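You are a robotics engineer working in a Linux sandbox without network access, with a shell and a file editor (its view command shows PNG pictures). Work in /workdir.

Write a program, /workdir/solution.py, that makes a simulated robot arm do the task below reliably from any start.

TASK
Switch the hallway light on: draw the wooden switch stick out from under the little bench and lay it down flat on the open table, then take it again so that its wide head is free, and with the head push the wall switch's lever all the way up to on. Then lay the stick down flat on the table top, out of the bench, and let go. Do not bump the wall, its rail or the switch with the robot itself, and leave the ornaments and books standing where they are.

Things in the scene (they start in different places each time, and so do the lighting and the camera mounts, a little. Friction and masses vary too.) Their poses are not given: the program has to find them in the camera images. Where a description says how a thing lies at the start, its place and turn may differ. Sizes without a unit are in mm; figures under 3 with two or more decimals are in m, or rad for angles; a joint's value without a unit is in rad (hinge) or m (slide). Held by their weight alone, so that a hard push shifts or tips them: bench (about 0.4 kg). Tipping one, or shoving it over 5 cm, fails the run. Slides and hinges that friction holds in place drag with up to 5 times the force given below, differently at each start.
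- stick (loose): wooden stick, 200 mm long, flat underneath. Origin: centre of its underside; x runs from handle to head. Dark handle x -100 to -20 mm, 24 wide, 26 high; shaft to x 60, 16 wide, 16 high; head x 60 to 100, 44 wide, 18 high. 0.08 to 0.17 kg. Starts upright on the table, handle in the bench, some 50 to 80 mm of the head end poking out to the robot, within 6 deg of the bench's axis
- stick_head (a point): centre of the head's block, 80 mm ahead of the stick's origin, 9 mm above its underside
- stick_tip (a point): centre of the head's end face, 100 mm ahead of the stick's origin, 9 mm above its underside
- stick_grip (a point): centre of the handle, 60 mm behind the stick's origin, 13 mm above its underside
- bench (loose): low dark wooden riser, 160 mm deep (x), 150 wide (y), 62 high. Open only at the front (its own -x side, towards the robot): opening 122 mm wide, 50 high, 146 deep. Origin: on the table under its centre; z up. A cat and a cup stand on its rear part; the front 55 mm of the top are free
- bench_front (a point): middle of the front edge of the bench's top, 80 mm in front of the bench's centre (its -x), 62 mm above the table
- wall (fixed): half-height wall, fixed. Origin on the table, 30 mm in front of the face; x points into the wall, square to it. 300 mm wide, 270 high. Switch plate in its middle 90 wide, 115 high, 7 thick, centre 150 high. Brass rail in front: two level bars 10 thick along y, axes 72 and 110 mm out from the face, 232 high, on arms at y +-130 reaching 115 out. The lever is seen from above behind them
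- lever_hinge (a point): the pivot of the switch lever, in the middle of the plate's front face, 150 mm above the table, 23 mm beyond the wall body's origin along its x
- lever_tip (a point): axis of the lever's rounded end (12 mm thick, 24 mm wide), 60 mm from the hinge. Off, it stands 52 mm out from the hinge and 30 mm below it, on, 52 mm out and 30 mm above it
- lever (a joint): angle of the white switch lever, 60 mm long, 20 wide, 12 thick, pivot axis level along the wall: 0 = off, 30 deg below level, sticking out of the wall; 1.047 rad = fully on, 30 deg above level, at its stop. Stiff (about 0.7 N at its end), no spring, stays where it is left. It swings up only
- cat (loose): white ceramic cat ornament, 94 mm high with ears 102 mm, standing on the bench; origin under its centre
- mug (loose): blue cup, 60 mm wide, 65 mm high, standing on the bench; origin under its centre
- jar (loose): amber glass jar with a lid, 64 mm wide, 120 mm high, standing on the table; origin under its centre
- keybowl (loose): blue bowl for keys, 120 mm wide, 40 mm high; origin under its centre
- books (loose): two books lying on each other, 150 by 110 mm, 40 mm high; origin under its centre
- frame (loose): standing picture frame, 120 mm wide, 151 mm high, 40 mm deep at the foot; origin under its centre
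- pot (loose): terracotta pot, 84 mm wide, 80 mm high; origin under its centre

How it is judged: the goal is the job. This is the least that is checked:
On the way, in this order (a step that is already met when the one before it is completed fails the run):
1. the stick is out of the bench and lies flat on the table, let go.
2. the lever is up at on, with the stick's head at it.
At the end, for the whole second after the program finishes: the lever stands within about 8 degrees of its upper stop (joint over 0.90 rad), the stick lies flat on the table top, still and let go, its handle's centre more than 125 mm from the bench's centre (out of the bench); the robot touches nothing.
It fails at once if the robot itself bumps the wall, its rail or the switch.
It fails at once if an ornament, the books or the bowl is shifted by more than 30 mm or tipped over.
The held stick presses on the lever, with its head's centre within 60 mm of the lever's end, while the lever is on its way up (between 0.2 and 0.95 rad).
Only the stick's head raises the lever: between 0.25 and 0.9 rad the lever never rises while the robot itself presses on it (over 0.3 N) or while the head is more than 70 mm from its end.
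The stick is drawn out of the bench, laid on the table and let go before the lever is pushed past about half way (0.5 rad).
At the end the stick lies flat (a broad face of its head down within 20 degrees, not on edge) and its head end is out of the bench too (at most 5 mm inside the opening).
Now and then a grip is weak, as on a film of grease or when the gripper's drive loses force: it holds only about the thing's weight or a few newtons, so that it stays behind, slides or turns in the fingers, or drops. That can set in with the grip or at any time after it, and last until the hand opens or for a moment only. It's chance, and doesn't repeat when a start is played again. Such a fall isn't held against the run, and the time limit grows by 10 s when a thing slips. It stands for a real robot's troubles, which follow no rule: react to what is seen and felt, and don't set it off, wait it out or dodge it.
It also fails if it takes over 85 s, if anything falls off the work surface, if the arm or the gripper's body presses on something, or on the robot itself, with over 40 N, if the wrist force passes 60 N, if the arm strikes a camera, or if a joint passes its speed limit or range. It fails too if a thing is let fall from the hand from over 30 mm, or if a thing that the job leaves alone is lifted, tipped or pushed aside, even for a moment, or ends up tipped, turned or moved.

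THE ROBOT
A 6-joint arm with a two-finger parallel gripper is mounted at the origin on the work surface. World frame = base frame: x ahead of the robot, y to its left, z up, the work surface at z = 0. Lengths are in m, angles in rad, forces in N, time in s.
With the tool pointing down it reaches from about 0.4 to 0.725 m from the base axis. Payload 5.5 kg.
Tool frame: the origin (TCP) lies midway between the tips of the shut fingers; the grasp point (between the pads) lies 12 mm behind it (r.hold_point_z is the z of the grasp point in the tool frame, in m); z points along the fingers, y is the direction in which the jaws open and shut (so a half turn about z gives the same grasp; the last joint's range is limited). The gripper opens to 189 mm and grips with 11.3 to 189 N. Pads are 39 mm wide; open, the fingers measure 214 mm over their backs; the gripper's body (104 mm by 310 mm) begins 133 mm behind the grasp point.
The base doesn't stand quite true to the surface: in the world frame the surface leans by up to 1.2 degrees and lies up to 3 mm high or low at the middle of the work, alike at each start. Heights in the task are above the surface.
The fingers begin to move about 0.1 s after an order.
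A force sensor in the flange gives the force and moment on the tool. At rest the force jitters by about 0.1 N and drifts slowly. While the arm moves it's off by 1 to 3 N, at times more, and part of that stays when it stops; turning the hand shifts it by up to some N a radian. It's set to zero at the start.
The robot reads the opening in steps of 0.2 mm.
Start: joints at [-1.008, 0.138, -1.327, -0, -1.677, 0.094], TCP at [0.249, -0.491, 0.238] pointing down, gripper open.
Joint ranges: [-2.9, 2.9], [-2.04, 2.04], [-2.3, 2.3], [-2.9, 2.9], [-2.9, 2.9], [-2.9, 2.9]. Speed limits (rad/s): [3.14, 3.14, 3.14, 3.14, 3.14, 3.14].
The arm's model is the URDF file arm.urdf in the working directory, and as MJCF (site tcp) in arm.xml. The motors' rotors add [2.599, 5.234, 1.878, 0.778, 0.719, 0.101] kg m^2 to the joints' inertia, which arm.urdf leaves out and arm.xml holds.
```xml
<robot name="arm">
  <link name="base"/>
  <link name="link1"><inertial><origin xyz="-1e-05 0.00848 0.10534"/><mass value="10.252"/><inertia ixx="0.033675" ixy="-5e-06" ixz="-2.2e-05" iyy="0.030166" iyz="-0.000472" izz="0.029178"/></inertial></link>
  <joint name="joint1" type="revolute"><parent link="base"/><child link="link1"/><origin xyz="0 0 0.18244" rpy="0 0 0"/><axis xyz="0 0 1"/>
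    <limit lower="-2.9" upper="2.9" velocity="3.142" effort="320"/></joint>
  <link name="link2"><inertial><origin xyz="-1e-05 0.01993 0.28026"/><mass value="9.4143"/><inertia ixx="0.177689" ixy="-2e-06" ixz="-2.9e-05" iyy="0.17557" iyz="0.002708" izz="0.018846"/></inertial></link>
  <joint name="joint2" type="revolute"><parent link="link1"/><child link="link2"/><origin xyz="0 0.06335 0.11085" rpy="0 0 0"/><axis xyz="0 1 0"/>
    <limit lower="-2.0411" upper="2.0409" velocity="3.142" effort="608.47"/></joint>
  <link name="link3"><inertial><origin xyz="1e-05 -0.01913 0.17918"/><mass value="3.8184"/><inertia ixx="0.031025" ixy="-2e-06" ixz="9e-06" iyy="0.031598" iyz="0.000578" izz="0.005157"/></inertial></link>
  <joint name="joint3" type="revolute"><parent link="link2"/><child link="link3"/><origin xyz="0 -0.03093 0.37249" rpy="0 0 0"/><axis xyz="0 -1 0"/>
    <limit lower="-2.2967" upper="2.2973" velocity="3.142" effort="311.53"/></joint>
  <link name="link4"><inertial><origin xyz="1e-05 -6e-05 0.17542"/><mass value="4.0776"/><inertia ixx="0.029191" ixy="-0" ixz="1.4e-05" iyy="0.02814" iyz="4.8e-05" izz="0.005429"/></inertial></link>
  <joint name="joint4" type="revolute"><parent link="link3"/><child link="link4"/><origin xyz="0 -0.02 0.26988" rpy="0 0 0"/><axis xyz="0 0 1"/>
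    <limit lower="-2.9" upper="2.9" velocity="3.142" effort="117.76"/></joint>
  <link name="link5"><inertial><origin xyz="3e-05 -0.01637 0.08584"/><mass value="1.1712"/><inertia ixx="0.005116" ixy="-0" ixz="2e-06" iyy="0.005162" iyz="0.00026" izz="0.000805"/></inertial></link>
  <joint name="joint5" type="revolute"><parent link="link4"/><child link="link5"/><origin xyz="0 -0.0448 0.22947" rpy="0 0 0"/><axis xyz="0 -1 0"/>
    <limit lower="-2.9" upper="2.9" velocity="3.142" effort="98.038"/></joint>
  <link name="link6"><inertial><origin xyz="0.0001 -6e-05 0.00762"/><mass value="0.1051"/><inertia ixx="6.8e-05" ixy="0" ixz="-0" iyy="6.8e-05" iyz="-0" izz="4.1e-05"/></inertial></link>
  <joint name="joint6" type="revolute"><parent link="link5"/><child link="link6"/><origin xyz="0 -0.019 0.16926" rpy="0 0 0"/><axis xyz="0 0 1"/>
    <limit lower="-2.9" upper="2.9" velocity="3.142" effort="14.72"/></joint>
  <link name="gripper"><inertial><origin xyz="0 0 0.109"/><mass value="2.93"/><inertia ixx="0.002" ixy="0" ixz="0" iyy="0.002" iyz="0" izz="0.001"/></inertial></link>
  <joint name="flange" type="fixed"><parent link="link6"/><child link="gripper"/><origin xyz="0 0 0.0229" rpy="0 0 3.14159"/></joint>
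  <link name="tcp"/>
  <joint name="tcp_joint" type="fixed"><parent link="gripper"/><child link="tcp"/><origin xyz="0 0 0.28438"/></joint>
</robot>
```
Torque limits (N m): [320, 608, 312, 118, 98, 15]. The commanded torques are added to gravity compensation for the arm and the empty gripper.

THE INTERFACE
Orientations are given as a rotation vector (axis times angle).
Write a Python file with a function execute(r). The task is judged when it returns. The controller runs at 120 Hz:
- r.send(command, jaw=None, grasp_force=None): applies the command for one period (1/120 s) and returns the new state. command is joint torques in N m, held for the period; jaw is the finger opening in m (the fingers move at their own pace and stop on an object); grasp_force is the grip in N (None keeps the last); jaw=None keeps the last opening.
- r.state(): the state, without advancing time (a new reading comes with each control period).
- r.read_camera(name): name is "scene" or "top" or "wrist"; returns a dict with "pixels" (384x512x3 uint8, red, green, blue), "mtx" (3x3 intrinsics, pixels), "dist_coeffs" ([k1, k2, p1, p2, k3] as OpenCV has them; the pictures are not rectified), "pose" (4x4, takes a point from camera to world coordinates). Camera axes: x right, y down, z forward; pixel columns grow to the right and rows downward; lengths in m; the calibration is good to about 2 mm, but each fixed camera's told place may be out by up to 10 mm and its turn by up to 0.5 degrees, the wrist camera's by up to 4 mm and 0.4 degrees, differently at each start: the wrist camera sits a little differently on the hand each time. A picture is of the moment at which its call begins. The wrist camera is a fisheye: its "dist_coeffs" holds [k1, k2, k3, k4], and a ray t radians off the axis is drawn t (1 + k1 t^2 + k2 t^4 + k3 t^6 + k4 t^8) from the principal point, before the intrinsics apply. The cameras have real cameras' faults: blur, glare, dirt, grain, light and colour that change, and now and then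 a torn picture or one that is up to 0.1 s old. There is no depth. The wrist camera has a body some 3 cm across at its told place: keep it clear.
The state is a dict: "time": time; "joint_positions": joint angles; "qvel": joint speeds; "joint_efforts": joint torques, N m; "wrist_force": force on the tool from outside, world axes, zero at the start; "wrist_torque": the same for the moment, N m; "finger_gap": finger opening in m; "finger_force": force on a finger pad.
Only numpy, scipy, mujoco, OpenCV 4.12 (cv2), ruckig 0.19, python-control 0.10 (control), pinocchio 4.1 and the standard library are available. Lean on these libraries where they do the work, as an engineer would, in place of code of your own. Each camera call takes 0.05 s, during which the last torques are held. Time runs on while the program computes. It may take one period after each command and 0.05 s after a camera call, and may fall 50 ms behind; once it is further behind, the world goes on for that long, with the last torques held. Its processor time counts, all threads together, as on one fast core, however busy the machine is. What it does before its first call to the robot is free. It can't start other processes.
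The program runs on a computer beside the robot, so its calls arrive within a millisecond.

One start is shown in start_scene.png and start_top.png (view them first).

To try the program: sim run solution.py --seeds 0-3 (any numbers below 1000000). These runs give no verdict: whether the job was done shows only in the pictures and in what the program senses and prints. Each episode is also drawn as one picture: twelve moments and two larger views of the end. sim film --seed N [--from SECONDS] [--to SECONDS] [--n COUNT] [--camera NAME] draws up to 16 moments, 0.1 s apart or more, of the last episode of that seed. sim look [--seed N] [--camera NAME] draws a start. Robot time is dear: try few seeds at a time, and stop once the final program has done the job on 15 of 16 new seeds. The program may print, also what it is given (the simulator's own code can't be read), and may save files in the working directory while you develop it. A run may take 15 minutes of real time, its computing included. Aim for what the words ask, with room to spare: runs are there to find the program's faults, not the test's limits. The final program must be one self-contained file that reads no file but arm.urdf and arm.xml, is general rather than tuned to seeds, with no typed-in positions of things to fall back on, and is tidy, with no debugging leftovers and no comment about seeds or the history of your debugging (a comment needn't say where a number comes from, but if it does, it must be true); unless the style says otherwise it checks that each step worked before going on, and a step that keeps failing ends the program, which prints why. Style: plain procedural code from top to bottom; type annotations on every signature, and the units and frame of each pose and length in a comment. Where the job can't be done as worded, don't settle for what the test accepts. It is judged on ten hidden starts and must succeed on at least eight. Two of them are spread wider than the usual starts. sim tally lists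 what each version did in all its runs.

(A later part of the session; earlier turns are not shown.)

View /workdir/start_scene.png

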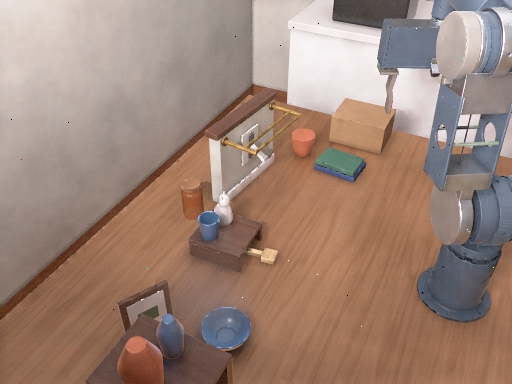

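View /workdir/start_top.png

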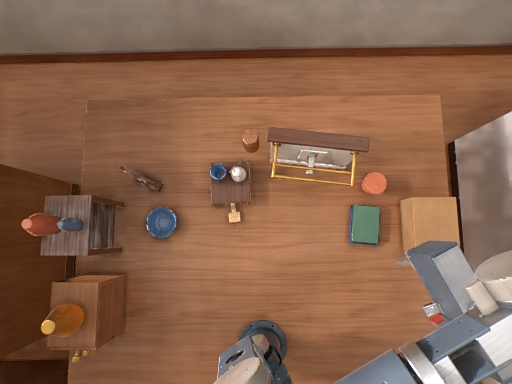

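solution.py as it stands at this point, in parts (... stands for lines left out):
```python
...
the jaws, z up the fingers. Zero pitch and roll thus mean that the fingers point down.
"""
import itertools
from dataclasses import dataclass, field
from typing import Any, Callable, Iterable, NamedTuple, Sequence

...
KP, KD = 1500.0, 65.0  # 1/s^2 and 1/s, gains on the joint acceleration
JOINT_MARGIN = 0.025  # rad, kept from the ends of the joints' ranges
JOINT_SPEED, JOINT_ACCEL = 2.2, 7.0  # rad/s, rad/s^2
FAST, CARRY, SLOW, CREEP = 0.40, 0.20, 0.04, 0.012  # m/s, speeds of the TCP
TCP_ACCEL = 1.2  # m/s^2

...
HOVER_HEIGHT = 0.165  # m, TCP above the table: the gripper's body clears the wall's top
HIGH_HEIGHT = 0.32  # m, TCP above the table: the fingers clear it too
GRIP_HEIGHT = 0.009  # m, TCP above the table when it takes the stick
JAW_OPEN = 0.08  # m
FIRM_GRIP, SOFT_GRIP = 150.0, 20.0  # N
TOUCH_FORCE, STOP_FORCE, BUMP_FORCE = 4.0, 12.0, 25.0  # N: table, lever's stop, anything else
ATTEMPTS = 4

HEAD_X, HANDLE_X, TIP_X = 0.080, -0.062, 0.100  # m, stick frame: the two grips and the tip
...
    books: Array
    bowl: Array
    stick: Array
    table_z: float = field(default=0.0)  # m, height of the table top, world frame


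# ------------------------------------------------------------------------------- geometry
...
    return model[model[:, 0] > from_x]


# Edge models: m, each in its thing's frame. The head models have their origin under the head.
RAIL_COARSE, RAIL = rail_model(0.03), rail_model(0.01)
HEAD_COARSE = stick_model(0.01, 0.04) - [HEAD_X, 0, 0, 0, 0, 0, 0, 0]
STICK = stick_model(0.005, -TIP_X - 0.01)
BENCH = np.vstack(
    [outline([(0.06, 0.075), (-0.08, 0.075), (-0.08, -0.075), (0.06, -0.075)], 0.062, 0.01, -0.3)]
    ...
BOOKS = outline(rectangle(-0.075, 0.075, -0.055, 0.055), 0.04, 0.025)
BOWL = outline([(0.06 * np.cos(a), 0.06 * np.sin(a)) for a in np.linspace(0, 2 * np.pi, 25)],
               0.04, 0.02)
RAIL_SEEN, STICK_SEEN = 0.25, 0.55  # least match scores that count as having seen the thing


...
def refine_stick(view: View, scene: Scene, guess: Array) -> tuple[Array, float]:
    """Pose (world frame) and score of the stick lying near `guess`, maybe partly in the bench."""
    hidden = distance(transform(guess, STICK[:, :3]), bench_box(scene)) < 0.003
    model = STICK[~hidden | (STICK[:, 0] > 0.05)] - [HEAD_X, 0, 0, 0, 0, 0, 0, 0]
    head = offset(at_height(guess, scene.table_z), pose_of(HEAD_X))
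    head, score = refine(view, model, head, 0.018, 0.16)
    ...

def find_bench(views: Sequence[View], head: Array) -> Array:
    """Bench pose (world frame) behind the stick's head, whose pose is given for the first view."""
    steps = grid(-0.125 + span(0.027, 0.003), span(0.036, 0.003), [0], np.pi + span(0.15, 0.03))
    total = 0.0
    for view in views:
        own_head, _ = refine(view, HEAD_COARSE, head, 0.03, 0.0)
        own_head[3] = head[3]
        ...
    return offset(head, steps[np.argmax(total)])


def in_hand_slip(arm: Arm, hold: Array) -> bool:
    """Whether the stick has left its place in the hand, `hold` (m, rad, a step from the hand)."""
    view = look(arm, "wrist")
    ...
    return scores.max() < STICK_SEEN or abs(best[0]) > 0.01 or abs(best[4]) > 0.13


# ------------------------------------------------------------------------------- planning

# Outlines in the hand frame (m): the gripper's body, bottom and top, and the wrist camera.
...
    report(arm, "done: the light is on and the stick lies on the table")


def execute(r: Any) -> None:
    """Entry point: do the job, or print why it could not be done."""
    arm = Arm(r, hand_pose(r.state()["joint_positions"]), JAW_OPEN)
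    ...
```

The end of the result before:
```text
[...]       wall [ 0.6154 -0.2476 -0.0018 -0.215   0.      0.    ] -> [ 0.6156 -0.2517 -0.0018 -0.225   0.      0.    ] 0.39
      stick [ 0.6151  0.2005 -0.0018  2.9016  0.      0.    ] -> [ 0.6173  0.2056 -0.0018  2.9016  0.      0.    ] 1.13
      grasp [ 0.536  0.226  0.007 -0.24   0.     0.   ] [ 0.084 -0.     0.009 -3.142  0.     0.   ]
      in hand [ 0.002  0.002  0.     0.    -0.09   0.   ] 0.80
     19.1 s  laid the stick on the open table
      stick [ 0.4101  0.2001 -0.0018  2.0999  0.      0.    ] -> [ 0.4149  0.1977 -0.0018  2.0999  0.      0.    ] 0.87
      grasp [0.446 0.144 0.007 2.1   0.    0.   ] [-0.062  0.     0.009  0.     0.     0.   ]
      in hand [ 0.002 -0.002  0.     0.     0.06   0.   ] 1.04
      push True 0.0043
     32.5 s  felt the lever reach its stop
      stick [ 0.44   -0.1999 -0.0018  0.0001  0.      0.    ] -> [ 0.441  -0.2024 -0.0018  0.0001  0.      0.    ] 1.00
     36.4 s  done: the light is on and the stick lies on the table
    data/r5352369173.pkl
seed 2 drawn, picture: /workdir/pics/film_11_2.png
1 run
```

```bash
cd /workdir; cat > pl.py <<'E'
import sys,pickle,glob,os,numpy as np,cv2,solution as S,matplotlib; matplotlib.use('Agg'); import matplotlib.pyplot as P
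f=sys.argv[1] if len(sys.argv)>1 else max(glob.glob('data/r*'),key=os.path.getmtime)
log,pics=pickle.load(open(f,'rb')); g=lambda k:np.array([x[0][k] for x in log]); t=g('time')
H=np.array([S.hand_pose(q) for q in g('joint_positions')])
_,ax=P.subplots(5,1,figsize=(15,12),sharex=True)
ax[0].plot(t,H[:,:3]); ax[1].plot(t,g('wrist_force')); ax[2].plot(t,g('wrist_torque')); ax[3].plot(t,g('finger_gap')); ax[4].plot(t,g('finger_force'))
for a in ax:a.grid()
if len(sys.argv)>2: P.xlim(float(sys.argv[2]),float(sys.argv[3]))
P.tight_layout();P.savefig('p.png')
a=[]
for tt,n,c in pics[6::3]:
    im=c['pixels'][...,::-1].copy(); cv2.putText(im,f'{tt:.1f}',(5,370),0,.8,(0,255,0),2); a.append(im)
while len(a)%3:a.append(a[0]*0)
cv2.imwrite('m1.png',np.vstack([np.hstack(a[i:i+3]) for i in range(0,len(a),3)]))
E
python3 pl.py
```

View /workdir/pics/film_11_2.png

View /workdir/p.png

View /workdir/m1.png

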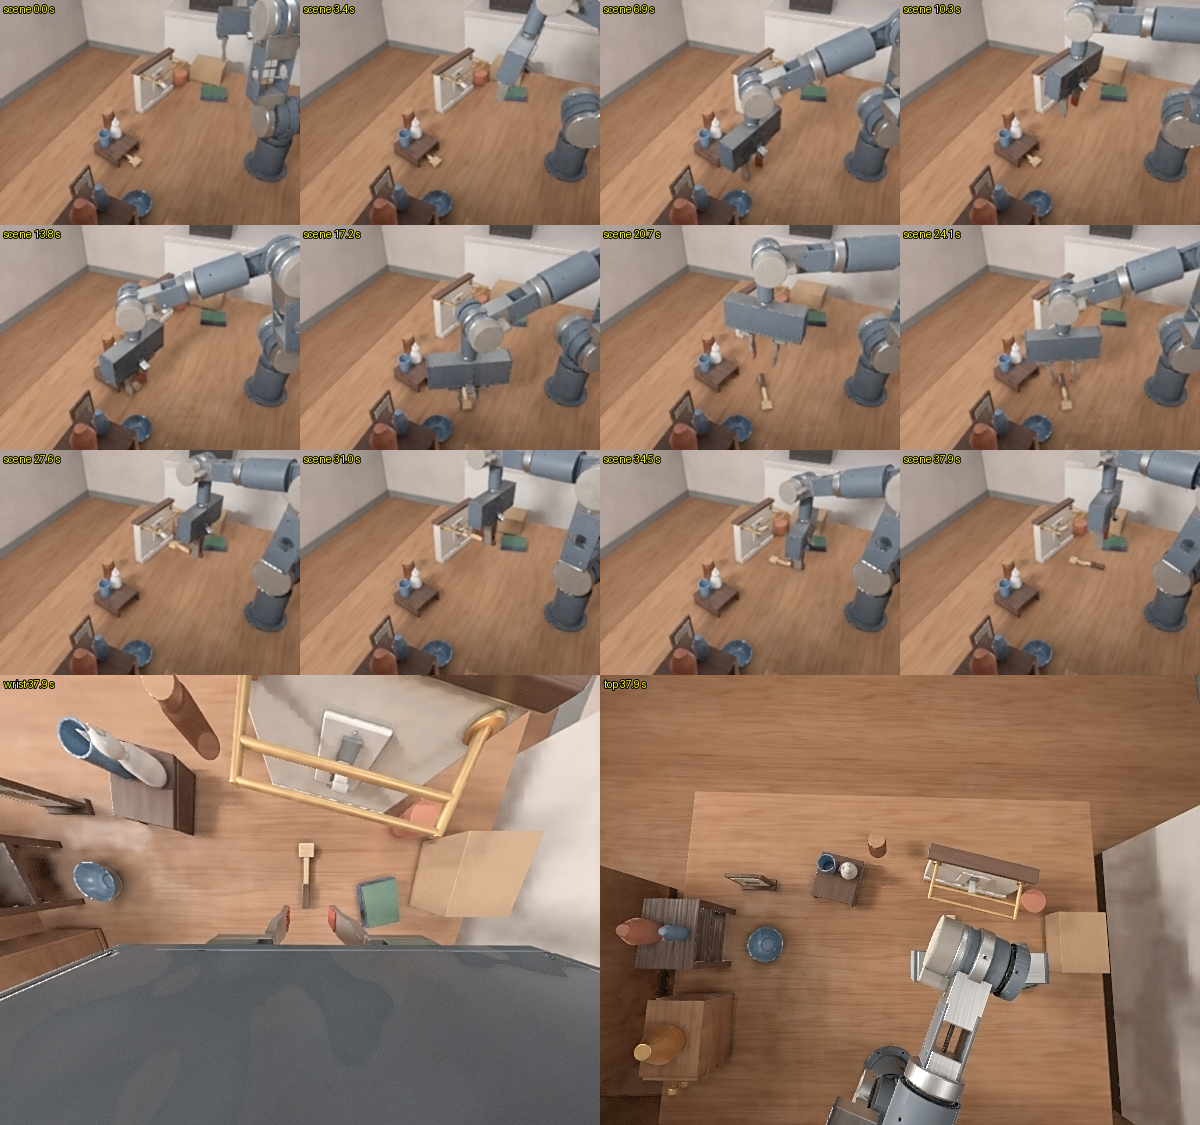

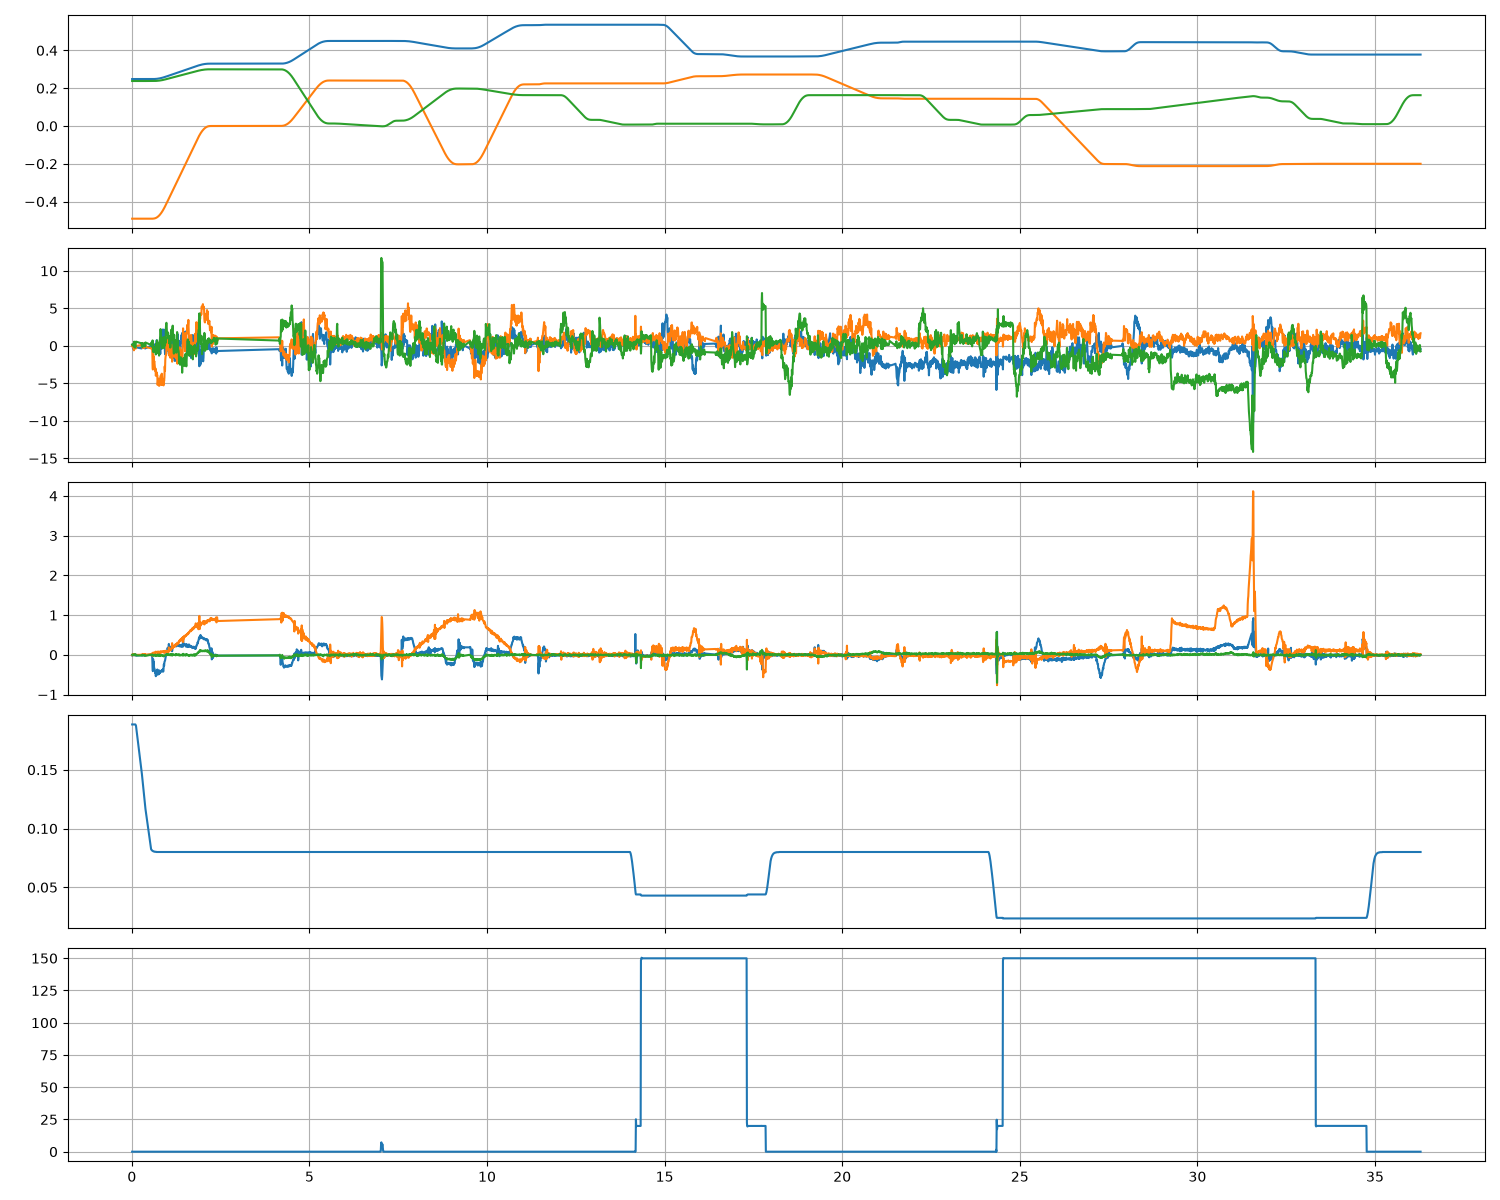

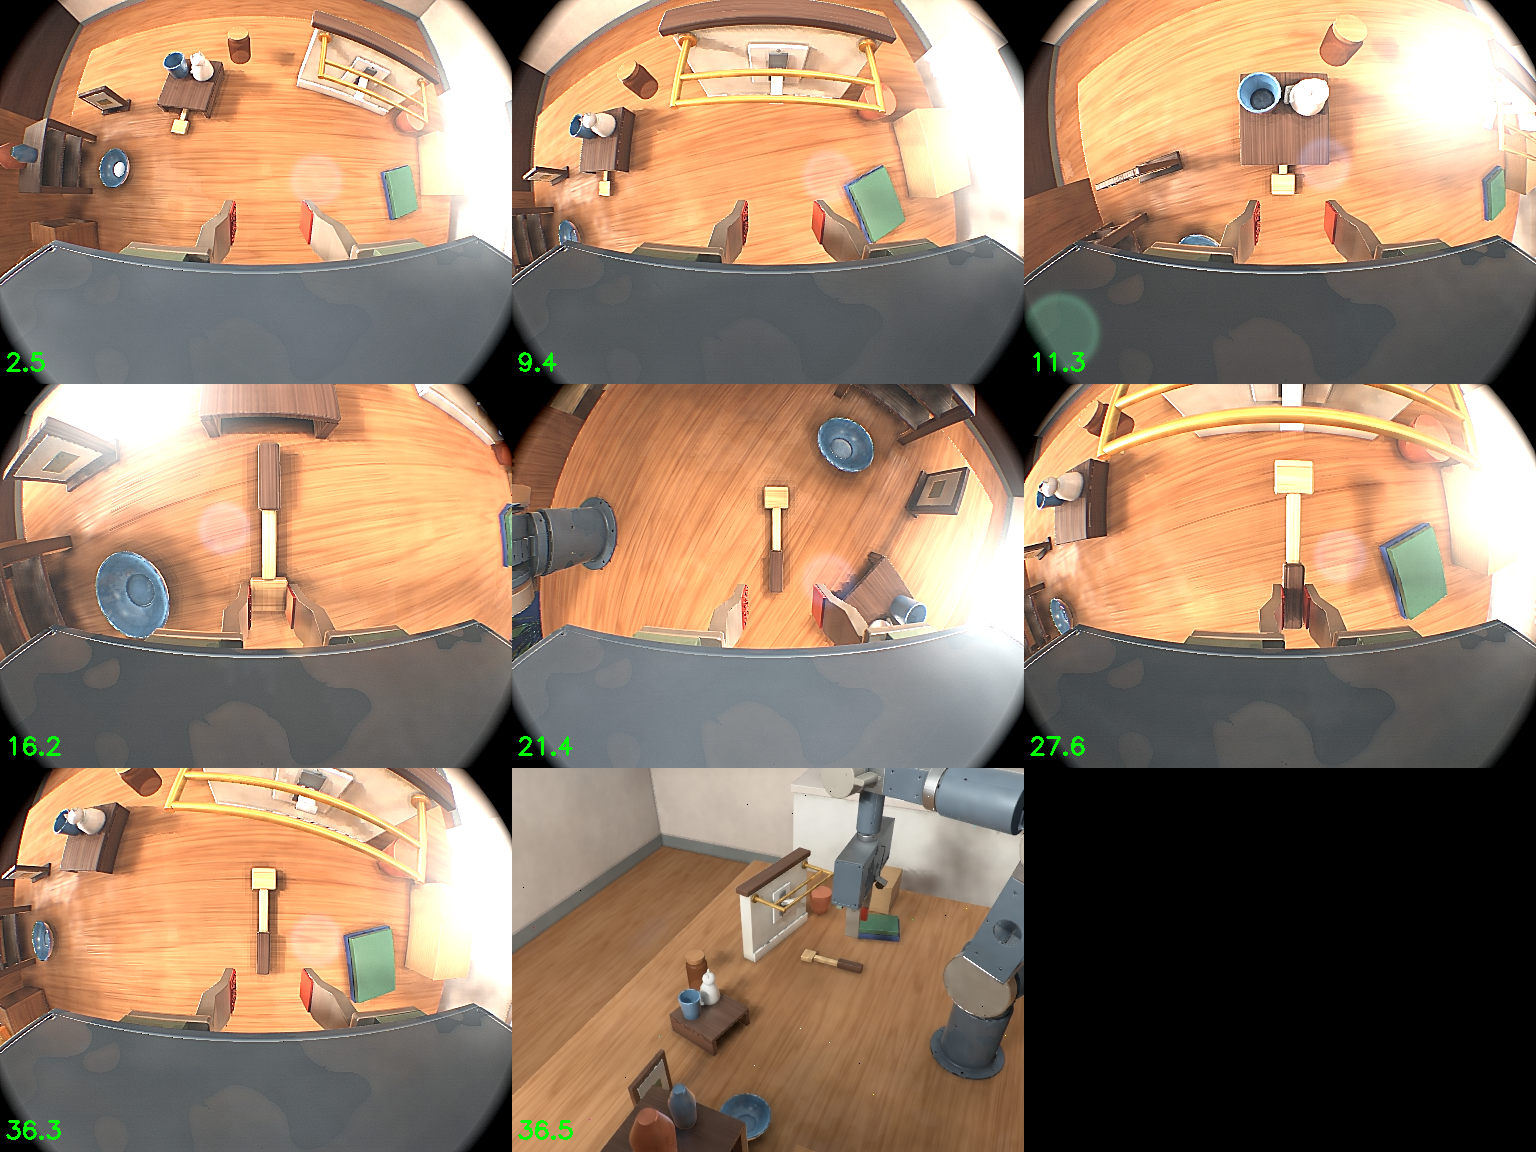

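```bash
cd /workdir; python3 - <<'E'
s=open('solution.py').read()
a=s.index('def in_hand_slip'); b=s.index('# ------------------------------------------------------------------------------- planning')
s=s[:a]+'''def has_slipped(arm: Arm, hold: Array) -> bool:
    """Whether the stick has dropped, slid or tipped from `hold` (m, rad, a step from the hand)."""
    if arm.robot.state()["finger_gap"] < EMPTY_GAP:
        return True
    facing = np.cos(hold[3])  # +1 if the head points to the camera's side, -1 if the handle does
    pivot = np.array([-hold[0] * facing, 0.0, 0.013])  # m, stick frame: between the pads
    model = shifted(STICK[(STICK[:, 0] - pivot[0]) * facing > 0.03], pivot)
    steps = grid(span(0.03, 0.002), span(0.006, 0.0015), [0], span(0.02, 0.02), span(0.36, 0.04))
    poses = offset(offset(held_pose(arm.pose, hold), pose_of(*pivot)), steps)
    scores = match(look(arm, "wrist"), model, matrices(poses), False)
    slide, _, _, _, tip, _ = np.abs(steps[np.argmax(scores)])  # m, rad
    print(f"  in hand {np.round(steps[np.argmax(scores)], 3)} {scores.max():.2f}")
    return scores.max() < HELD_SEEN or slide > 0.013 or tip > 0.22


# ------------------------------------------------------------------------------- planning

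# Outlines in the hand frame (m): the gripper's body, bottom and top, and the wrist camera.
BODY_POINTS = np.vstack(
    [outline(rectangle(-0.075, 0.052, -0.155, 0.155), z, 0.015)[:, :3] for z in (0.1445, 0.26)]
    + [outline(rectangle(0.065, 0.107, -0.003, 0.038), 0.222, 0.014)[:, :3]])
# Outline of the stick's underside (m, stick frame).
STICK_POINTS = stick_model(0.015, -0.11)[:, :3] * [1, 1, 0]


def finger_points(opening: float) -> Array:
    """Outline of the fingertips (m, hand frame) at an opening (m)."""
    back = opening / 2 + 0.0125
    return grid([-0.02, 0, 0.02], [-back, -opening / 2, opening / 2, back])[:, :3]


def held_pose(hand: Array, hold: Array) -> Array:
    """Pose (world frame) of the level stick, a step `hold` from one or many hand poses."""
    return offset(hand, hold) * [1, 1, 1, 1, 0, 0]


def hand_for(stick: Array, hold: Array) -> Array:
    """The hand pose that puts the held stick at the pose `stick` (both world frame)."""
    return unwind(offset(stick - pose_of(yaw=hold[3]), -hold * [1, 1, 1, 0, 1, 1]))


def under_lever(scene: Scene, hold: Array, back: float, top: float) -> Array:
    """Hand pose (world frame) with the head `back` (m) short of PUSH_X, its top `top` (m) high."""
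    return hand_for(offset(scene.wall, pose_of(PUSH_X - TIP_X - back, 0, top - HEAD_HEIGHT)), hold)


def descent(scene: Scene, grasp: Array) -> Array:
    """Path (world frame) from hovering straight down to a hand pose."""
    return np.array([at_height(grasp, scene.table_z + HOVER_HEIGHT), grasp])


def bench_box(scene: Scene) -> Box:
    """The whole bench as an obstacle."""
    return Box(scene.bench, (-0.08, -0.075), (0.08, 0.075, 0.062), 0.008)


def bench_sides(scene: Scene) -> list[Box]:
    """The bench's side walls as obstacles for a stick that lies between them."""
    return [Box(scene.bench, (-0.08, y), (0.08, y + 0.014, 0.062), 0.01) for y in (-0.075, 0.061)]


def standing_boxes(scene: Scene) -> list[Box]:
    """Obstacles besides the bench: its ornaments, the wall, the books and the bowl."""
    return [Box(scene.bench, (-0.025, -0.085), (0.085, 0.085, 0.165), 0.015),
            Box(scene.wall, (0.015, -0.16), (0.09, 0.16, 0.285), 0.02),
            Box(scene.books, (-0.085, -0.065), (0.085, 0.065, 0.04), 0.02),
            Box(scene.bowl, (-0.06, -0.06), (0.06, 0.06, 0.04), 0.02)]


def with_margin(boxes: Iterable[Box], margin: float) -> list[Box]:
    """The same obstacles with another wanted clearance (m)."""
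    return [box._replace(margin=margin) for box in boxes]


def distance(points: Array, box: Box) -> Array:
    """Distance (m) of each point (m, world frame) from a box; zero inside it."""
    local = (points - box.pose[:3]) @ pin.rpy.rpyToMatrix(0.0, 0.0, box.pose[3])
    return np.linalg.norm(local - np.clip(local, (*box.low, -1.0), box.high), axis=-1)


def room(points: Array, boxes: Iterable[Box], leaving: bool) -> float:
    """Least clearance of an outline along a path (m, world frame), as a share of that wanted.

    A path that is `leaving` the present place need not have more than there is at its start.
    """
    shares = []
    for box in boxes:
        gaps = distance(points, box).min(axis=-1) + 1e-5
        shares.append(gaps.min() / (min(box.margin, gaps[0]) if leaving else box.margin))
    return min(shares)


def hand_room(scene: Scene, path: Array, opening: float, leaving: bool = False) -> float:
    """Share of the wanted clearance that the hand has along a path; 0 if it is out of reach."""
    rail = Box(scene.wall, (-0.086, -0.137), (0.03, 0.137, 0.239), 0.022)
    poses = samples(path)
    share = room(transform(poses, np.vstack([BODY_POINTS, finger_points(opening)])),
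                 [rail, bench_box(scene), *standing_boxes(scene)], leaving)
    return share if share > LEAST_ROOM and joint_path(poses) is not None else 0.0


def stick_room(path: Array, hold: Array, boxes: Sequence[Box]) -> float:
    """Share of the wanted clearance that the held stick has as the hand leaves along a path.

    The full share needs clearance at table level too, for a stick that droops in the fingers.
    """
    points = transform(held_pose(samples(path), hold), STICK_POINTS)
    return min(room(points, boxes, True), max(0.9, room(points * [1, 1, 0], boxes, True)))


def lying_room(stick: Array, boxes: Iterable[Box]) -> float:
    """Share of the wanted clearance that the stick has at a pose (world frame)."""
    return room(transform(stick, STICK_POINTS)[None], boxes, False)


def is_out(scene: Scene) -> bool:
    """Whether the stick is wholly out of the bench."""
    return lying_room(scene.stick, with_margin([bench_box(scene)], 0.01)) >= 1


def choose(options: Iterable[Array], rate: Callable[[Array], float]) -> Array | None:
    """The first option with the clearance wanted, else the roomiest; None if all are too tight."""
    best, best_share = None, LEAST_ROOM
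    for option in options:
        share = rate(option)
        if share >= 0.98:
            return option
        if share > best_share + 0.02:
            best, best_share = option, share
    return best


def by_cost(steps: Array, weights: Sequence[float]) -> Array:
    """Steps (m, rad) sorted by their weighted size."""
    return steps[np.argsort(np.abs(steps) @ weights, kind="stable")]


def head_opening(scene: Scene, grasp: Array) -> float:
    """Opening (m) with which the fingers, at a hand pose (world frame), straddle the head."""
    aside = abs(relative(grasp, offset(scene.stick, pose_of(HEAD_X)))[1])
    return max(JAW_OPEN, HEAD_WIDTH + 2 * (aside + 0.012))


def plan_head_grasp(scene: Scene) -> Array | None:
    """Hand pose (world frame) for taking the head, with the camera towards the handle.

    Where the rail is in the way of the gripper's body, the hand stands aside and turned,
    and the closing fingers sweep the stick into line with it.
    """
    hold = pose_of(HEAD_X, 0, -GRIP_HEIGHT, np.pi)
    straight = hand_for(scene.stick, hold)

    def rate(grasp: Array) -> float:
        swept = stick_room(np.array([straight, grasp]), hold, bench_sides(scene))
        if swept < LEAST_ROOM:
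            return 0.0
        return min(swept, hand_room(scene, descent(scene, grasp), head_opening(scene, grasp)))

    side = np.sign(relative(straight, scene.wall)[1])  # +1 if the wall is on the hand's left
    steps = by_cost(grid([-0.004, -0.009, -0.014], -side * np.arange(0, 0.057, 0.008), [0],
                         side * np.arange(0, 0.31, 0.05)), [12, 10, 0, 1.5, 0, 0])
    return choose(offset(straight + steps * [0, 0, 0, 1, 0, 0], steps * [1, 1, 0, 0, 0, 0]), rate)


def plan_handle_grasp(scene: Scene, stick: Array, leans: Sequence[float]) -> Array | None:
    """Hand pose (world frame) for taking the handle, with the camera towards the head.

    `leans` are the pitches (rad) allowed; leaning back keeps the camera off the rail.
    """
    def rate(grasp: Array) -> float:
        return hand_room(scene, descent(scene, grasp), JAW_OPEN)

    return choose([unwind(offset(stick, pose_of(HANDLE_X, 0, GRIP_HEIGHT, pitch=lean)))
                   for lean in leans], rate)


def plan_draw(scene: Scene, hand: Array, hold: Array) -> Array | None:
    """Hand pose (world frame) at which the stick, held by its head, has left the bench."""
    def rate(end: Array) -> float:
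        share = lying_room(held_pose(end, hold), with_margin([bench_box(scene)], 0.02))
        if share < LEAST_ROOM or np.hypot(end[0], end[1]) < LEAST_RADIUS:
            return 0.0
        path = np.array([hand, end])
        return min(share, stick_room(path, hold, bench_sides(scene) + standing_boxes(scene)[1:]),
                   hand_room(scene, path, HEAD_WIDTH, leaving=True))

    steps = grid(-np.arange(0, 0.201, 0.008), span(0.09, 0.03), [0], span(0.45, 0.15))
    return choose(offset(hand, by_cost(steps, [1, 3, 0, 0.5, 0, 0])), rate)


def plan_rest(scene: Scene, hand: Array, hold: Array) -> Array | None:
    """Hand pose (world frame) just above open table, where the handle will be easy to take."""
    boxes = [bench_box(scene), *standing_boxes(scene)]

    def rate(end: Array) -> float:
        low = at_height(end, scene.table_z - hold[2])
        stick = held_pose(low, hold)
        if lying_room(stick, with_margin(boxes, 0.04)) < 1:
            return 0.0
        handle = unwind(offset(stick, pose_of(HANDLE_X, 0, GRIP_HEIGHT)))
        for spot in (handle, offset(handle, pose_of(-0.012)), low):
            if hand_room(scene, descent(scene, spot), JAW_OPEN + 0.02) < 1:
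                return 0.0
        path = np.array([hand, end])
        return min(stick_room(path, hold, with_margin(boxes, 0.02)),
                   hand_room(scene, path, HEAD_WIDTH, leaving=True))

    places = grid(np.arange(0.35, 0.48, 0.03), span(0.2, 0.05), [scene.table_z], span(2.1, 0.35))
    ends = np.array([hand_for(place, hold) for place in places])
    ends[:, 2] = np.minimum(hand[2], ends[:, 2] + 0.03)
    ends = ends[np.hypot(ends[:, 0], ends[:, 1]) > LEAST_RADIUS]
    return choose(hand + by_cost(ends - hand, [1, 1, 0, 0.1, 0, 0]), rate)


def plan_carry(scene: Scene, hand: Array, hold: Array, goal: Array) -> Array | None:
    """Path (world frame) that lifts the stick and carries it to a hand pose before the switch."""
    boxes = with_margin([bench_box(scene), *standing_boxes(scene)], 0.025)

    def rate(path: Array) -> float:
        return min(stick_room(path, hold, boxes), hand_room(scene, path, HANDLE_WIDTH, True))

    up = at_height(hand, goal[2])
    paths = [np.array([hand, up, goal])]
    for x, y, turned in itertools.product((0.36, 0.32), span(0.16, 0.08), (0.0, 0.5, 1.0)):
        via = pose_of(x, y, goal[2], up[3] + turned * (goal[3] - up[3]), goal[4])
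        paths.append(np.array([hand, up, via, goal]))
    return choose(paths, rate)


# ---------------------------------------------------------------------------------- steps

def report(arm: Arm, message: str) -> None:
    """Print a line of progress with the time (s)."""
    print(f"{arm.robot.state()['time']:5.1f} s  {message}")


def travel(arm: Arm, scene: Scene, goal: Array) -> None:
    """Bring the empty hand to `goal` (world frame) by the lowest way that is clear."""
    opening = max(arm.jaw, arm.robot.state()["finger_gap"])

    def rate(path: Array) -> float:
        return hand_room(scene, path, opening, leaving=True)

    paths = [np.array([arm.pose, goal])]
    for height in (HOVER_HEIGHT, HIGH_HEIGHT):
        z = scene.table_z + height
        paths.append(np.array([arm.pose, at_height(arm.pose, z), at_height(goal, z), goal]))
    path = choose(paths, rate)
    if path is None:
        raise Failure(f"no clear way for the hand to {np.round(goal, 3)}")
    for pose in path[1:]:
        if np.abs(pose - arm.pose).max() > 0.001:
            move(arm, pose, FAST)


def survey(arm: Arm) -> Scene:
    """Find the things with all three cameras, searching the table within the arm's reach."""
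    top, side = look(arm, "top"), look(arm, "scene")
    move(arm, SURVEY, FAST)
    views = [look(arm, "wrist"), top, side]
    wall = search(views, RAIL_COARSE, np.arange(0.5, 0.82, 0.008), span(0.42, 0.012), 0.0,
                  span(0.6, 0.1))
    head = search(views, HEAD, np.arange(0.4, 0.7, 0.005), span(0.4, 0.005), 0.0,
                  np.pi + span(0.6, 0.2))
    books = search(views[:2], BOOKS, np.arange(0.25, 0.65, 0.01), span(0.55, 0.01), 0.0,
                   span(1.5, 0.15))
    bowl = search(views[:2], BOWL, np.arange(0.25, 0.65, 0.005), span(0.55, 0.005), 0.0,
                  np.zeros(1))
    wall, _ = refine(views[0], RAIL, wall, 0.015, 0.08)
    head, _ = refine(views[0], HEAD, head, 0.015, 0.2)
    stick = offset(head, pose_of(-HEAD_X))
    return Scene(wall, find_bench(views, head), books, bowl, stick, 0.0, views)


def touch_table(arm: Arm, scene: Scene) -> None:
    """Feel for the table's height in front of the stick's head."""
    def rate(spot: Array) -> float:
        return hand_room(scene, descent(scene, spot), JAW_OPEN + 0.02)

    steps = grid(TIP_X + np.array([0.07, 0.1, 0.13]), [0, -0.05, 0.05], [0], [np.pi])
    spot = choose([unwind(pose) for pose in offset(scene.stick, steps)], rate)
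    if spot is None:
        raise Failure("no free spot at which to feel for the table")
    travel(arm, scene, at_height(spot, 0.014))
    if not move(arm, at_height(spot, -0.015), CREEP, TOUCH_FORCE):
        raise Failure("the fingers did not feel the table")
    scene.table_z = arm.pose[2]
    for pose in (scene.wall, scene.bench, scene.books, scene.bowl, scene.stick):
        pose[2] = scene.table_z
    move(arm, at_height(spot, scene.table_z + 0.06), FAST)


def inspect_wall(arm: Arm, scene: Scene) -> None:
    """Fix the wall's pose from close by."""
    for aside in (0.0, 0.05, -0.05):
        travel(arm, scene, unwind(offset(scene.wall, pose_of(-0.21, aside, 0.2, pitch=-0.25))))
        wall, score = refine(look(arm, "wrist"), RAIL, scene.wall, 0.021, 0.08)
        print(f"  wall {np.round(scene.wall, 4)} -> {np.round(wall, 4)} {score:.2f}")
        if score > RAIL_SEEN:
            scene.wall = wall
            return
    raise Failure("the wall's rail cannot be made out")


def inspect_bench(arm: Arm, scene: Scene) -> None:
    """Fix the poses of the bench and of the stick in it from close by."""
    for turn in (0.0, 0.3, -0.3):
        step = pose_of(TIP_X + 0.04, 0, HOVER_HEIGHT, np.pi + turn)
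        travel(arm, scene, unwind(offset(scene.stick, step)))
        view = look(arm, "wrist")
        stick, score = refine_stick(view, scene, scene.stick)
        print(f"  head {np.round(scene.stick, 4)} -> {np.round(stick, 4)} {score:.2f}")
        if score > STICK_SEEN:
            scene.stick = stick
            scene.bench = find_bench([view, *scene.views], offset(stick, pose_of(HEAD_X)))
            return
    raise Failure("the stick's head cannot be made out")


def inspect_stick(arm: Arm, scene: Scene) -> bool:
    """Fix the stick's pose from where the hand is; False if it is not seen near its known pose."""
    stick, score = refine_stick(look(arm, "wrist"), scene, scene.stick)
    print(f"  stick {np.round(scene.stick, 4)} -> {np.round(stick, 4)} {score:.2f}")
    if score > STICK_SEEN:
        scene.stick = stick
    return score > STICK_SEEN


def search_stick(arm: Arm, scene: Scene) -> None:
    """Find the stick anywhere on the table after it has slipped from the fingers."""
    for aside in (0.0, 0.12, -0.12):
        travel(arm, scene, SURVEY + pose_of(y=aside))
        views = [look(arm, "wrist"), look(arm, "scene")]
        head = search(views, HEAD, np.arange(0.22, 0.7, 0.006), span(0.42, 0.006),
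                      scene.table_z, np.arange(0, 2 * np.pi, np.pi / 12))
        fits = [refine_stick(views[0], scene, offset(head + pose_of(yaw=turn), pose_of(-HEAD_X)))
                for turn in np.arange(4) * np.pi / 2]
        stick, score = fits[np.argmax([score for _, score in fits])]
        print(f"  search {np.round(stick, 4)} {[round(s, 2) for _, s in fits]}")
        if score > STICK_SEEN:
            scene.stick = stick
            return
    raise Failure("the stick is not seen lying flat anywhere on the table")


def find_stick(arm: Arm, scene: Scene) -> None:
    """Find the stick that the hand has just left."""
    if not inspect_stick(arm, scene):
        report(arm, "the stick is not where it was expected; searching")
        search_stick(arm, scene)


def let_go(arm: Arm, scene: Scene, opening: float) -> None:
    """Open the fingers to `opening` (m) and rise to the hovering height."""
    set_jaw(arm, opening)
    move(arm, at_height(arm.pose, scene.table_z + HOVER_HEIGHT), FAST)


def take(arm: Arm, scene: Scene, grasp: Array, opening: float,
         grip_x: float, width: float) -> Array | None:
    """Grip the stick at grip_x (m, stick frame), where it is `width` (m) wide.

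    The hand comes down to `grasp` (world frame) with the fingers at `opening` (m).
    Returns the hold, the step (m, rad) from the hand to the stick, or None after a miss.
    """
    arm.jaw, arm.grip = opening, SOFT_GRIP
    travel(arm, scene, descent(scene, grasp)[0])
    set_jaw(arm, opening)
    move(arm, grasp + pose_of(z=0.023), CARRY)
    if not move(arm, grasp, SLOW, 2 * TOUCH_FORCE):
        for arm.jaw in np.arange(opening, width, -JAW_SPEED * DT):
            wait(arm, DT)
        set_jaw(arm, 0.0)
        arm.grip = FIRM_GRIP
        wait(arm, 0.25)
    if abs(arm.robot.state()["finger_gap"] - width) > 0.005:
        report(arm, "missed the stick")
        let_go(arm, scene, opening)
        return None
    hold = relative(arm.pose, scene.stick)
    hold[3] = np.pi * np.round(hold[3] / np.pi)  # the pads have brought the stick into line
    ahead = relative(arm.pose, offset(scene.stick, pose_of(grip_x)))[0]
    hold[:2] = ahead - grip_x * np.cos(hold[3]), 0.0
    return hold


def set_down(arm: Arm, scene: Scene, hold: Array) -> None:
    """Lower the stick onto the table where it is and let go."""
    flat = at_height(arm.pose, scene.table_z - hold[2])
    arm.grip = SOFT_GRIP
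    if arm.robot.state()["finger_gap"] > EMPTY_GAP:
        if arm.pose[2] > flat[2] + 0.012:
            move(arm, flat + pose_of(z=0.006), SLOW, 2 * STOP_FORCE)
        move(arm, flat - pose_of(z=0.005), CREEP, TOUCH_FORCE)
    scene.stick = at_height(held_pose(arm.pose, hold), scene.table_z)
    let_go(arm, scene, JAW_OPEN)


def lay_on_open_table(arm: Arm, scene: Scene, hold: Array) -> None:
    """Carry the stick, if the hand still has it, to open table, lay it flat and let go."""
    if arm.robot.state()["finger_gap"] > EMPTY_GAP:
        end = plan_rest(scene, arm.pose, hold)
        if end is None:
            raise Failure("no open place on the table for the stick")
        if end[2] < arm.pose[2] - 0.01:
            arm.grip = SOFT_GRIP  # lets a stick that has tipped in the fingers pivot flat again
        move(arm, end, CARRY)
    set_down(arm, scene, hold)


def draw_out(arm: Arm, scene: Scene) -> None:
    """Take the stick by its head, draw it clear of the bench and lay it on open table."""
    grasp = plan_head_grasp(scene)
    if grasp is None:
        raise Failure("the hand has no room to take the stick's head")
    print("  grasp", np.round(grasp, 3), np.round(relative(scene.stick, grasp), 3))
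    hold = take(arm, scene, grasp, head_opening(scene, grasp), HEAD_X, HEAD_WIDTH)
    if hold is None:
        return
    move(arm, arm.pose + pose_of(z=0.005), SLOW)
    end = plan_draw(scene, arm.pose, hold)
    if end is None:
        set_down(arm, scene, hold)
        raise Failure("no clear way to draw the stick out")
    move(arm, end, CARRY)
    if has_slipped(arm, hold):
        report(arm, "the stick slipped while it was drawn")
        set_down(arm, scene, hold)
    else:
        lay_on_open_table(arm, scene, hold)


def take_by_handle(arm: Arm, scene: Scene) -> Array:
    """Get the stick by its handle, first moving it to open table if need be; returns the hold."""
    for _ in range(2 * ATTEMPTS):
        grasp = plan_handle_grasp(scene, scene.stick, LEANS) if is_out(scene) else None
        if grasp is None:
            draw_out(arm, scene)
        else:
            report(arm, "the stick lies out of the bench")
            travel(arm, scene, descent(scene, grasp)[0])
            if inspect_stick(arm, scene):
                grasp = plan_handle_grasp(scene, scene.stick, LEANS)
                if grasp is None:
                    continue
                print("  grasp", np.round(grasp, 3))
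                hold = take(arm, scene, grasp, JAW_OPEN, HANDLE_X, HANDLE_WIDTH)
                if hold is not None:
                    return hold
        find_stick(arm, scene)
    raise Failure("could not get hold of the stick's handle")


def push_lever(arm: Arm, scene: Scene, hold: Array) -> bool:
    """Raise the lever with the head; True if its stop was felt at the height where it belongs."""
    below = LEVER_OFF_Z - 0.014  # m above the table, for the head's top
    path = plan_carry(scene, arm.pose, hold, under_lever(scene, hold, 0.05, below))
    if path is None:
        report(arm, "no clear way to the switch from here")
        return False
    for pose in path[1:]:
        move(arm, pose, CARRY)
    if has_slipped(arm, hold):
        report(arm, "the stick slipped on the way to the switch")
        return False
    move(arm, under_lever(scene, hold, 0.0, below), CARRY)
    stopped = move(arm, under_lever(scene, hold, 0.0, LEVER_ON_Z + 0.02), SLOW, STOP_FORCE)
    overshoot = arm.pose[2] - under_lever(scene, hold, 0.0, LEVER_ON_Z)[2]  # m
    print("  push", stopped, round(overshoot, 4))
    move(arm, arm.pose - pose_of(z=0.008), CARRY)
    move(arm, at_height(path[-1], arm.pose[2] - 0.015), CARRY)
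    switched = stopped and overshoot > -0.006
    report(arm, "felt the lever reach its stop" if switched else "did not feel the lever's stop")
    return switched


def switch_light_on(arm: Arm) -> None:
    """The whole job, step by step."""
    scene = survey(arm)
    touch_table(arm, scene)
    inspect_wall(arm, scene)
    inspect_bench(arm, scene)
    report(arm, "found the wall, the bench and the stick")
    print("  bench", np.round(relative(scene.bench, scene.stick), 3), scene.table_z, scene.books[:2], scene.bowl[:2])

    for _ in range(ATTEMPTS):
        hold = take_by_handle(arm, scene)
        switched = push_lever(arm, scene, hold)
        lay_on_open_table(arm, scene, hold)
        find_stick(arm, scene)
        if switched:
            break
    else:
        raise Failure("the lever did not reach its stop")

    if not is_out(scene):
        draw_out(arm, scene)
        find_stick(arm, scene)
        if not is_out(scene):
            raise Failure("the stick does not lie clear of the bench")
    report(arm, "done: the lever is up and the stick lies flat on the table")


'''+s[s.index('def execute'):]
s=s.replace("from dataclasses import dataclass, field","from dataclasses import dataclass")
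s=s.replace("    table_z: float = field(default=0.0)  # m, height of the table top, world frame\n","    table_z: float  # m, height of the table top, world frame\n    views: list[View]  # the pictures of the survey\n")
s=s.replace("0.40, 0.20, 0.04, 0.012","0.40, 0.20, 0.03, 0.012")
s=s.replace("JAW_OPEN = 0.08  # m\n","JAW_OPEN, EMPTY_GAP = 0.08, 0.01  # m: fingers opened for the stick, and shut on nothing\nJAW_SPEED = 0.08  # m/s, when closing on the stick\nLEANS = (0.0, -0.1, -0.2)  # rad, pitches of the hand with which it may take the handle\nLEAST_RADIUS = 0.33  # m, the lowered hand comes no nearer to the base axis\nLEAST_ROOM = 0.4  # share of the wanted clearance below which a motion is refused\n")
s=s.replace("150.0, 20.0  # N","150.0, 15.0  # N").replace("4.0, 12.0, 25.0","4.0, 12.0, 35.0").replace("ATTEMPTS = 4","ATTEMPTS = 3")
s=s.replace('''# Edge models: m, each in its thing's frame. The head models have their origin under the head.
''','''def shifted(model: Array, origin: Sequence[float]) -> Array:
    """The same edge model with its origin moved to a point (m, in the thing's frame)."""
    return model - np.r_[origin, np.zeros(5)]


# Edge models: m, each in its thing's frame; that of the head has its origin under the head.
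''')
s=s.replace("HEAD_COARSE = stick_model(0.01, 0.04) - [HEAD_X, 0, 0, 0, 0, 0, 0, 0]","HEAD = shifted(stick_model(0.01, 0.04), (HEAD_X, 0, 0))").replace("HEAD_COARSE","HEAD")
s=s.replace("STICK = stick_model(0.005, -TIP_X - 0.01)","STICK = stick_model(0.005, -0.11)")
s=s.replace("RAIL_SEEN, STICK_SEEN = 0.25, 0.55  # least match scores that count as having seen the thing","RAIL_SEEN, STICK_SEEN, HELD_SEEN = 0.25, 0.55, 0.45  # least match scores that count as seen")
s=s.replace("model = STICK[~hidden | (STICK[:, 0] > 0.05)] - [HEAD_X, 0, 0, 0, 0, 0, 0, 0]","model = shifted(STICK[~hidden | (STICK[:, 0] > 0.05)], (HEAD_X, 0, 0))")
s=s.replace("-0.125 + span(0.027, 0.003)","-0.125 + span(0.021, 0.003)")
open('solution.py','w').write(s)
E
cat > plan_test.py <<'E'
import numpy as np,time,sys,solution as S
from solution import *
np.set_printoptions(precision=3,suppress=True,linewidth=170)
rng=np.random.default_rng(int(sys.argv[1])); U=rng.uniform; fails={}; n=0; worst=[]
def railgap(sc,path):
    return room(transform(samples(path),BODY_POINTS),[Box(sc.wall,(-0.086,-0.137),(0.03,0.137,0.239),1)],False)
while n<int(sys.argv[2]):
    sg=rng.choice([-1,1]); aw=U(.18,.42)*sg; rw=U(.62,.72); ab=-sg*U(.13,.43); rb=U(.63,.72)
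    wall=pose_of(rw*np.cos(aw),rw*np.sin(aw),0,U(-.33,.33)); bench=pose_of(rb*np.cos(ab),rb*np.sin(ab),0,U(-.28,.28))
    stick=offset(offset(bench,pose_of(-.08-U(.05,.08),U(-.015,.015),0,np.pi+U(-.1,.1))),pose_of(-.1))
    sc=Scene(wall,bench,pose_of(U(.36,.54),U(-.47,-.3),0,U(-.6,.6)),pose_of(U(.37,.53),U(.34,.48)),stick,0.,[])
    B=transform(bench,outline(rectangle(-.08,.08,-.075,.075),0,.01)[:,:3])
    if min(distance(B,b).min() for b in standing_boxes(sc)[1:])<.02 or lying_room(offset(stick,pose_of(.08)),with_margin(standing_boxes(sc)[2:],.06))<1: continue
    n+=1; t=time.process_time(); T=[]
    def bad(w): fails[w]=fails.get(w,0)+1; print(w,'wall',wall[:4],'head',offset(stick,pose_of(.08))[:4],'corner',min([relative(hand_for(stick,pose_of(.08,0,0,np.pi)),offset(wall,pose_of(-.085,y)))[:2] for y in(-.135,.135)],key=np.linalg.norm))
    g=plan_head_grasp(sc); T.append(time.process_time()-t)
    if g is None: bad('head'); continue
    hold=pose_of(.084,0,-.009,np.pi); h=g+pose_of(z=.005); e=plan_draw(sc,h,hold);T.append(time.process_time()-t)
    if e is None: bad('draw'); continue
    r=plan_rest(sc,e,hold);T.append(time.process_time()-t)
    if r is None: bad('rest'); continue
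    sc.stick=at_height(held_pose(r,hold),0); g2=plan_handle_grasp(sc,sc.stick,LEANS); hold=pose_of(.062,0,-.009)
    p=plan_carry(sc,g2,hold,under_lever(sc,hold,.05,.1));T.append(time.process_time()-t)
    if p is None: bad('carry'); continue
    r2=plan_rest(sc,under_lever(sc,hold,.05,.145),hold);T.append(time.process_time()-t)
    if r2 is None: bad('rest2'); continue
    worst.append([railgap(sc,np.array([g,h,e,r])),len(p),*np.diff([0]+T)])
W=np.array(worst); print(fails,n); print('rail gap',np.sort(W[:,0])[:15]); print('via',(W[:,1]>3).mean(),'time max',W[:,2:].max(0),W[:,2:].mean(0))
E
export OMP_NUM_THREADS=1 OPENBLAS_NUM_THREADS=1; python3 plan_test.py 0 300
```

```text
head wall [0.605 0.151 0.    0.272] head [ 0.565 -0.099  0.     3.288] corner [0.009 0.097]
head wall [ 0.651 -0.145  0.    -0.028] head [0.558 0.092 0.    3.359] corner [-0.01 -0.1 ]
head wall [ 0.651 -0.138  0.    -0.037] head [0.569 0.097 0.    3.386] corner [-0.021 -0.094]
head wall [0.67  0.168 0.    0.108] head [ 0.576 -0.097  0.     2.873] corner [-0.009  0.124]
head wall [ 0.602  0.204  0.    -0.33 ] head [ 0.603 -0.075  0.     2.778] corner [-0.181  0.123]
head wall [ 0.622 -0.166  0.    -0.183] head [0.537 0.072 0.    3.247] corner [ 0.017 -0.092]
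{'head': 6} 300
rail gap [0.011 0.013 0.015 0.015 0.016 0.022 0.022 0.022 0.022 0.022 0.022 0.022 0.022 0.022 0.022]
via 0.7482993197278912 time max [0.297 0.29  2.324 0.337 0.053] [0.018 0.017 0.037 0.071 0.025]
```

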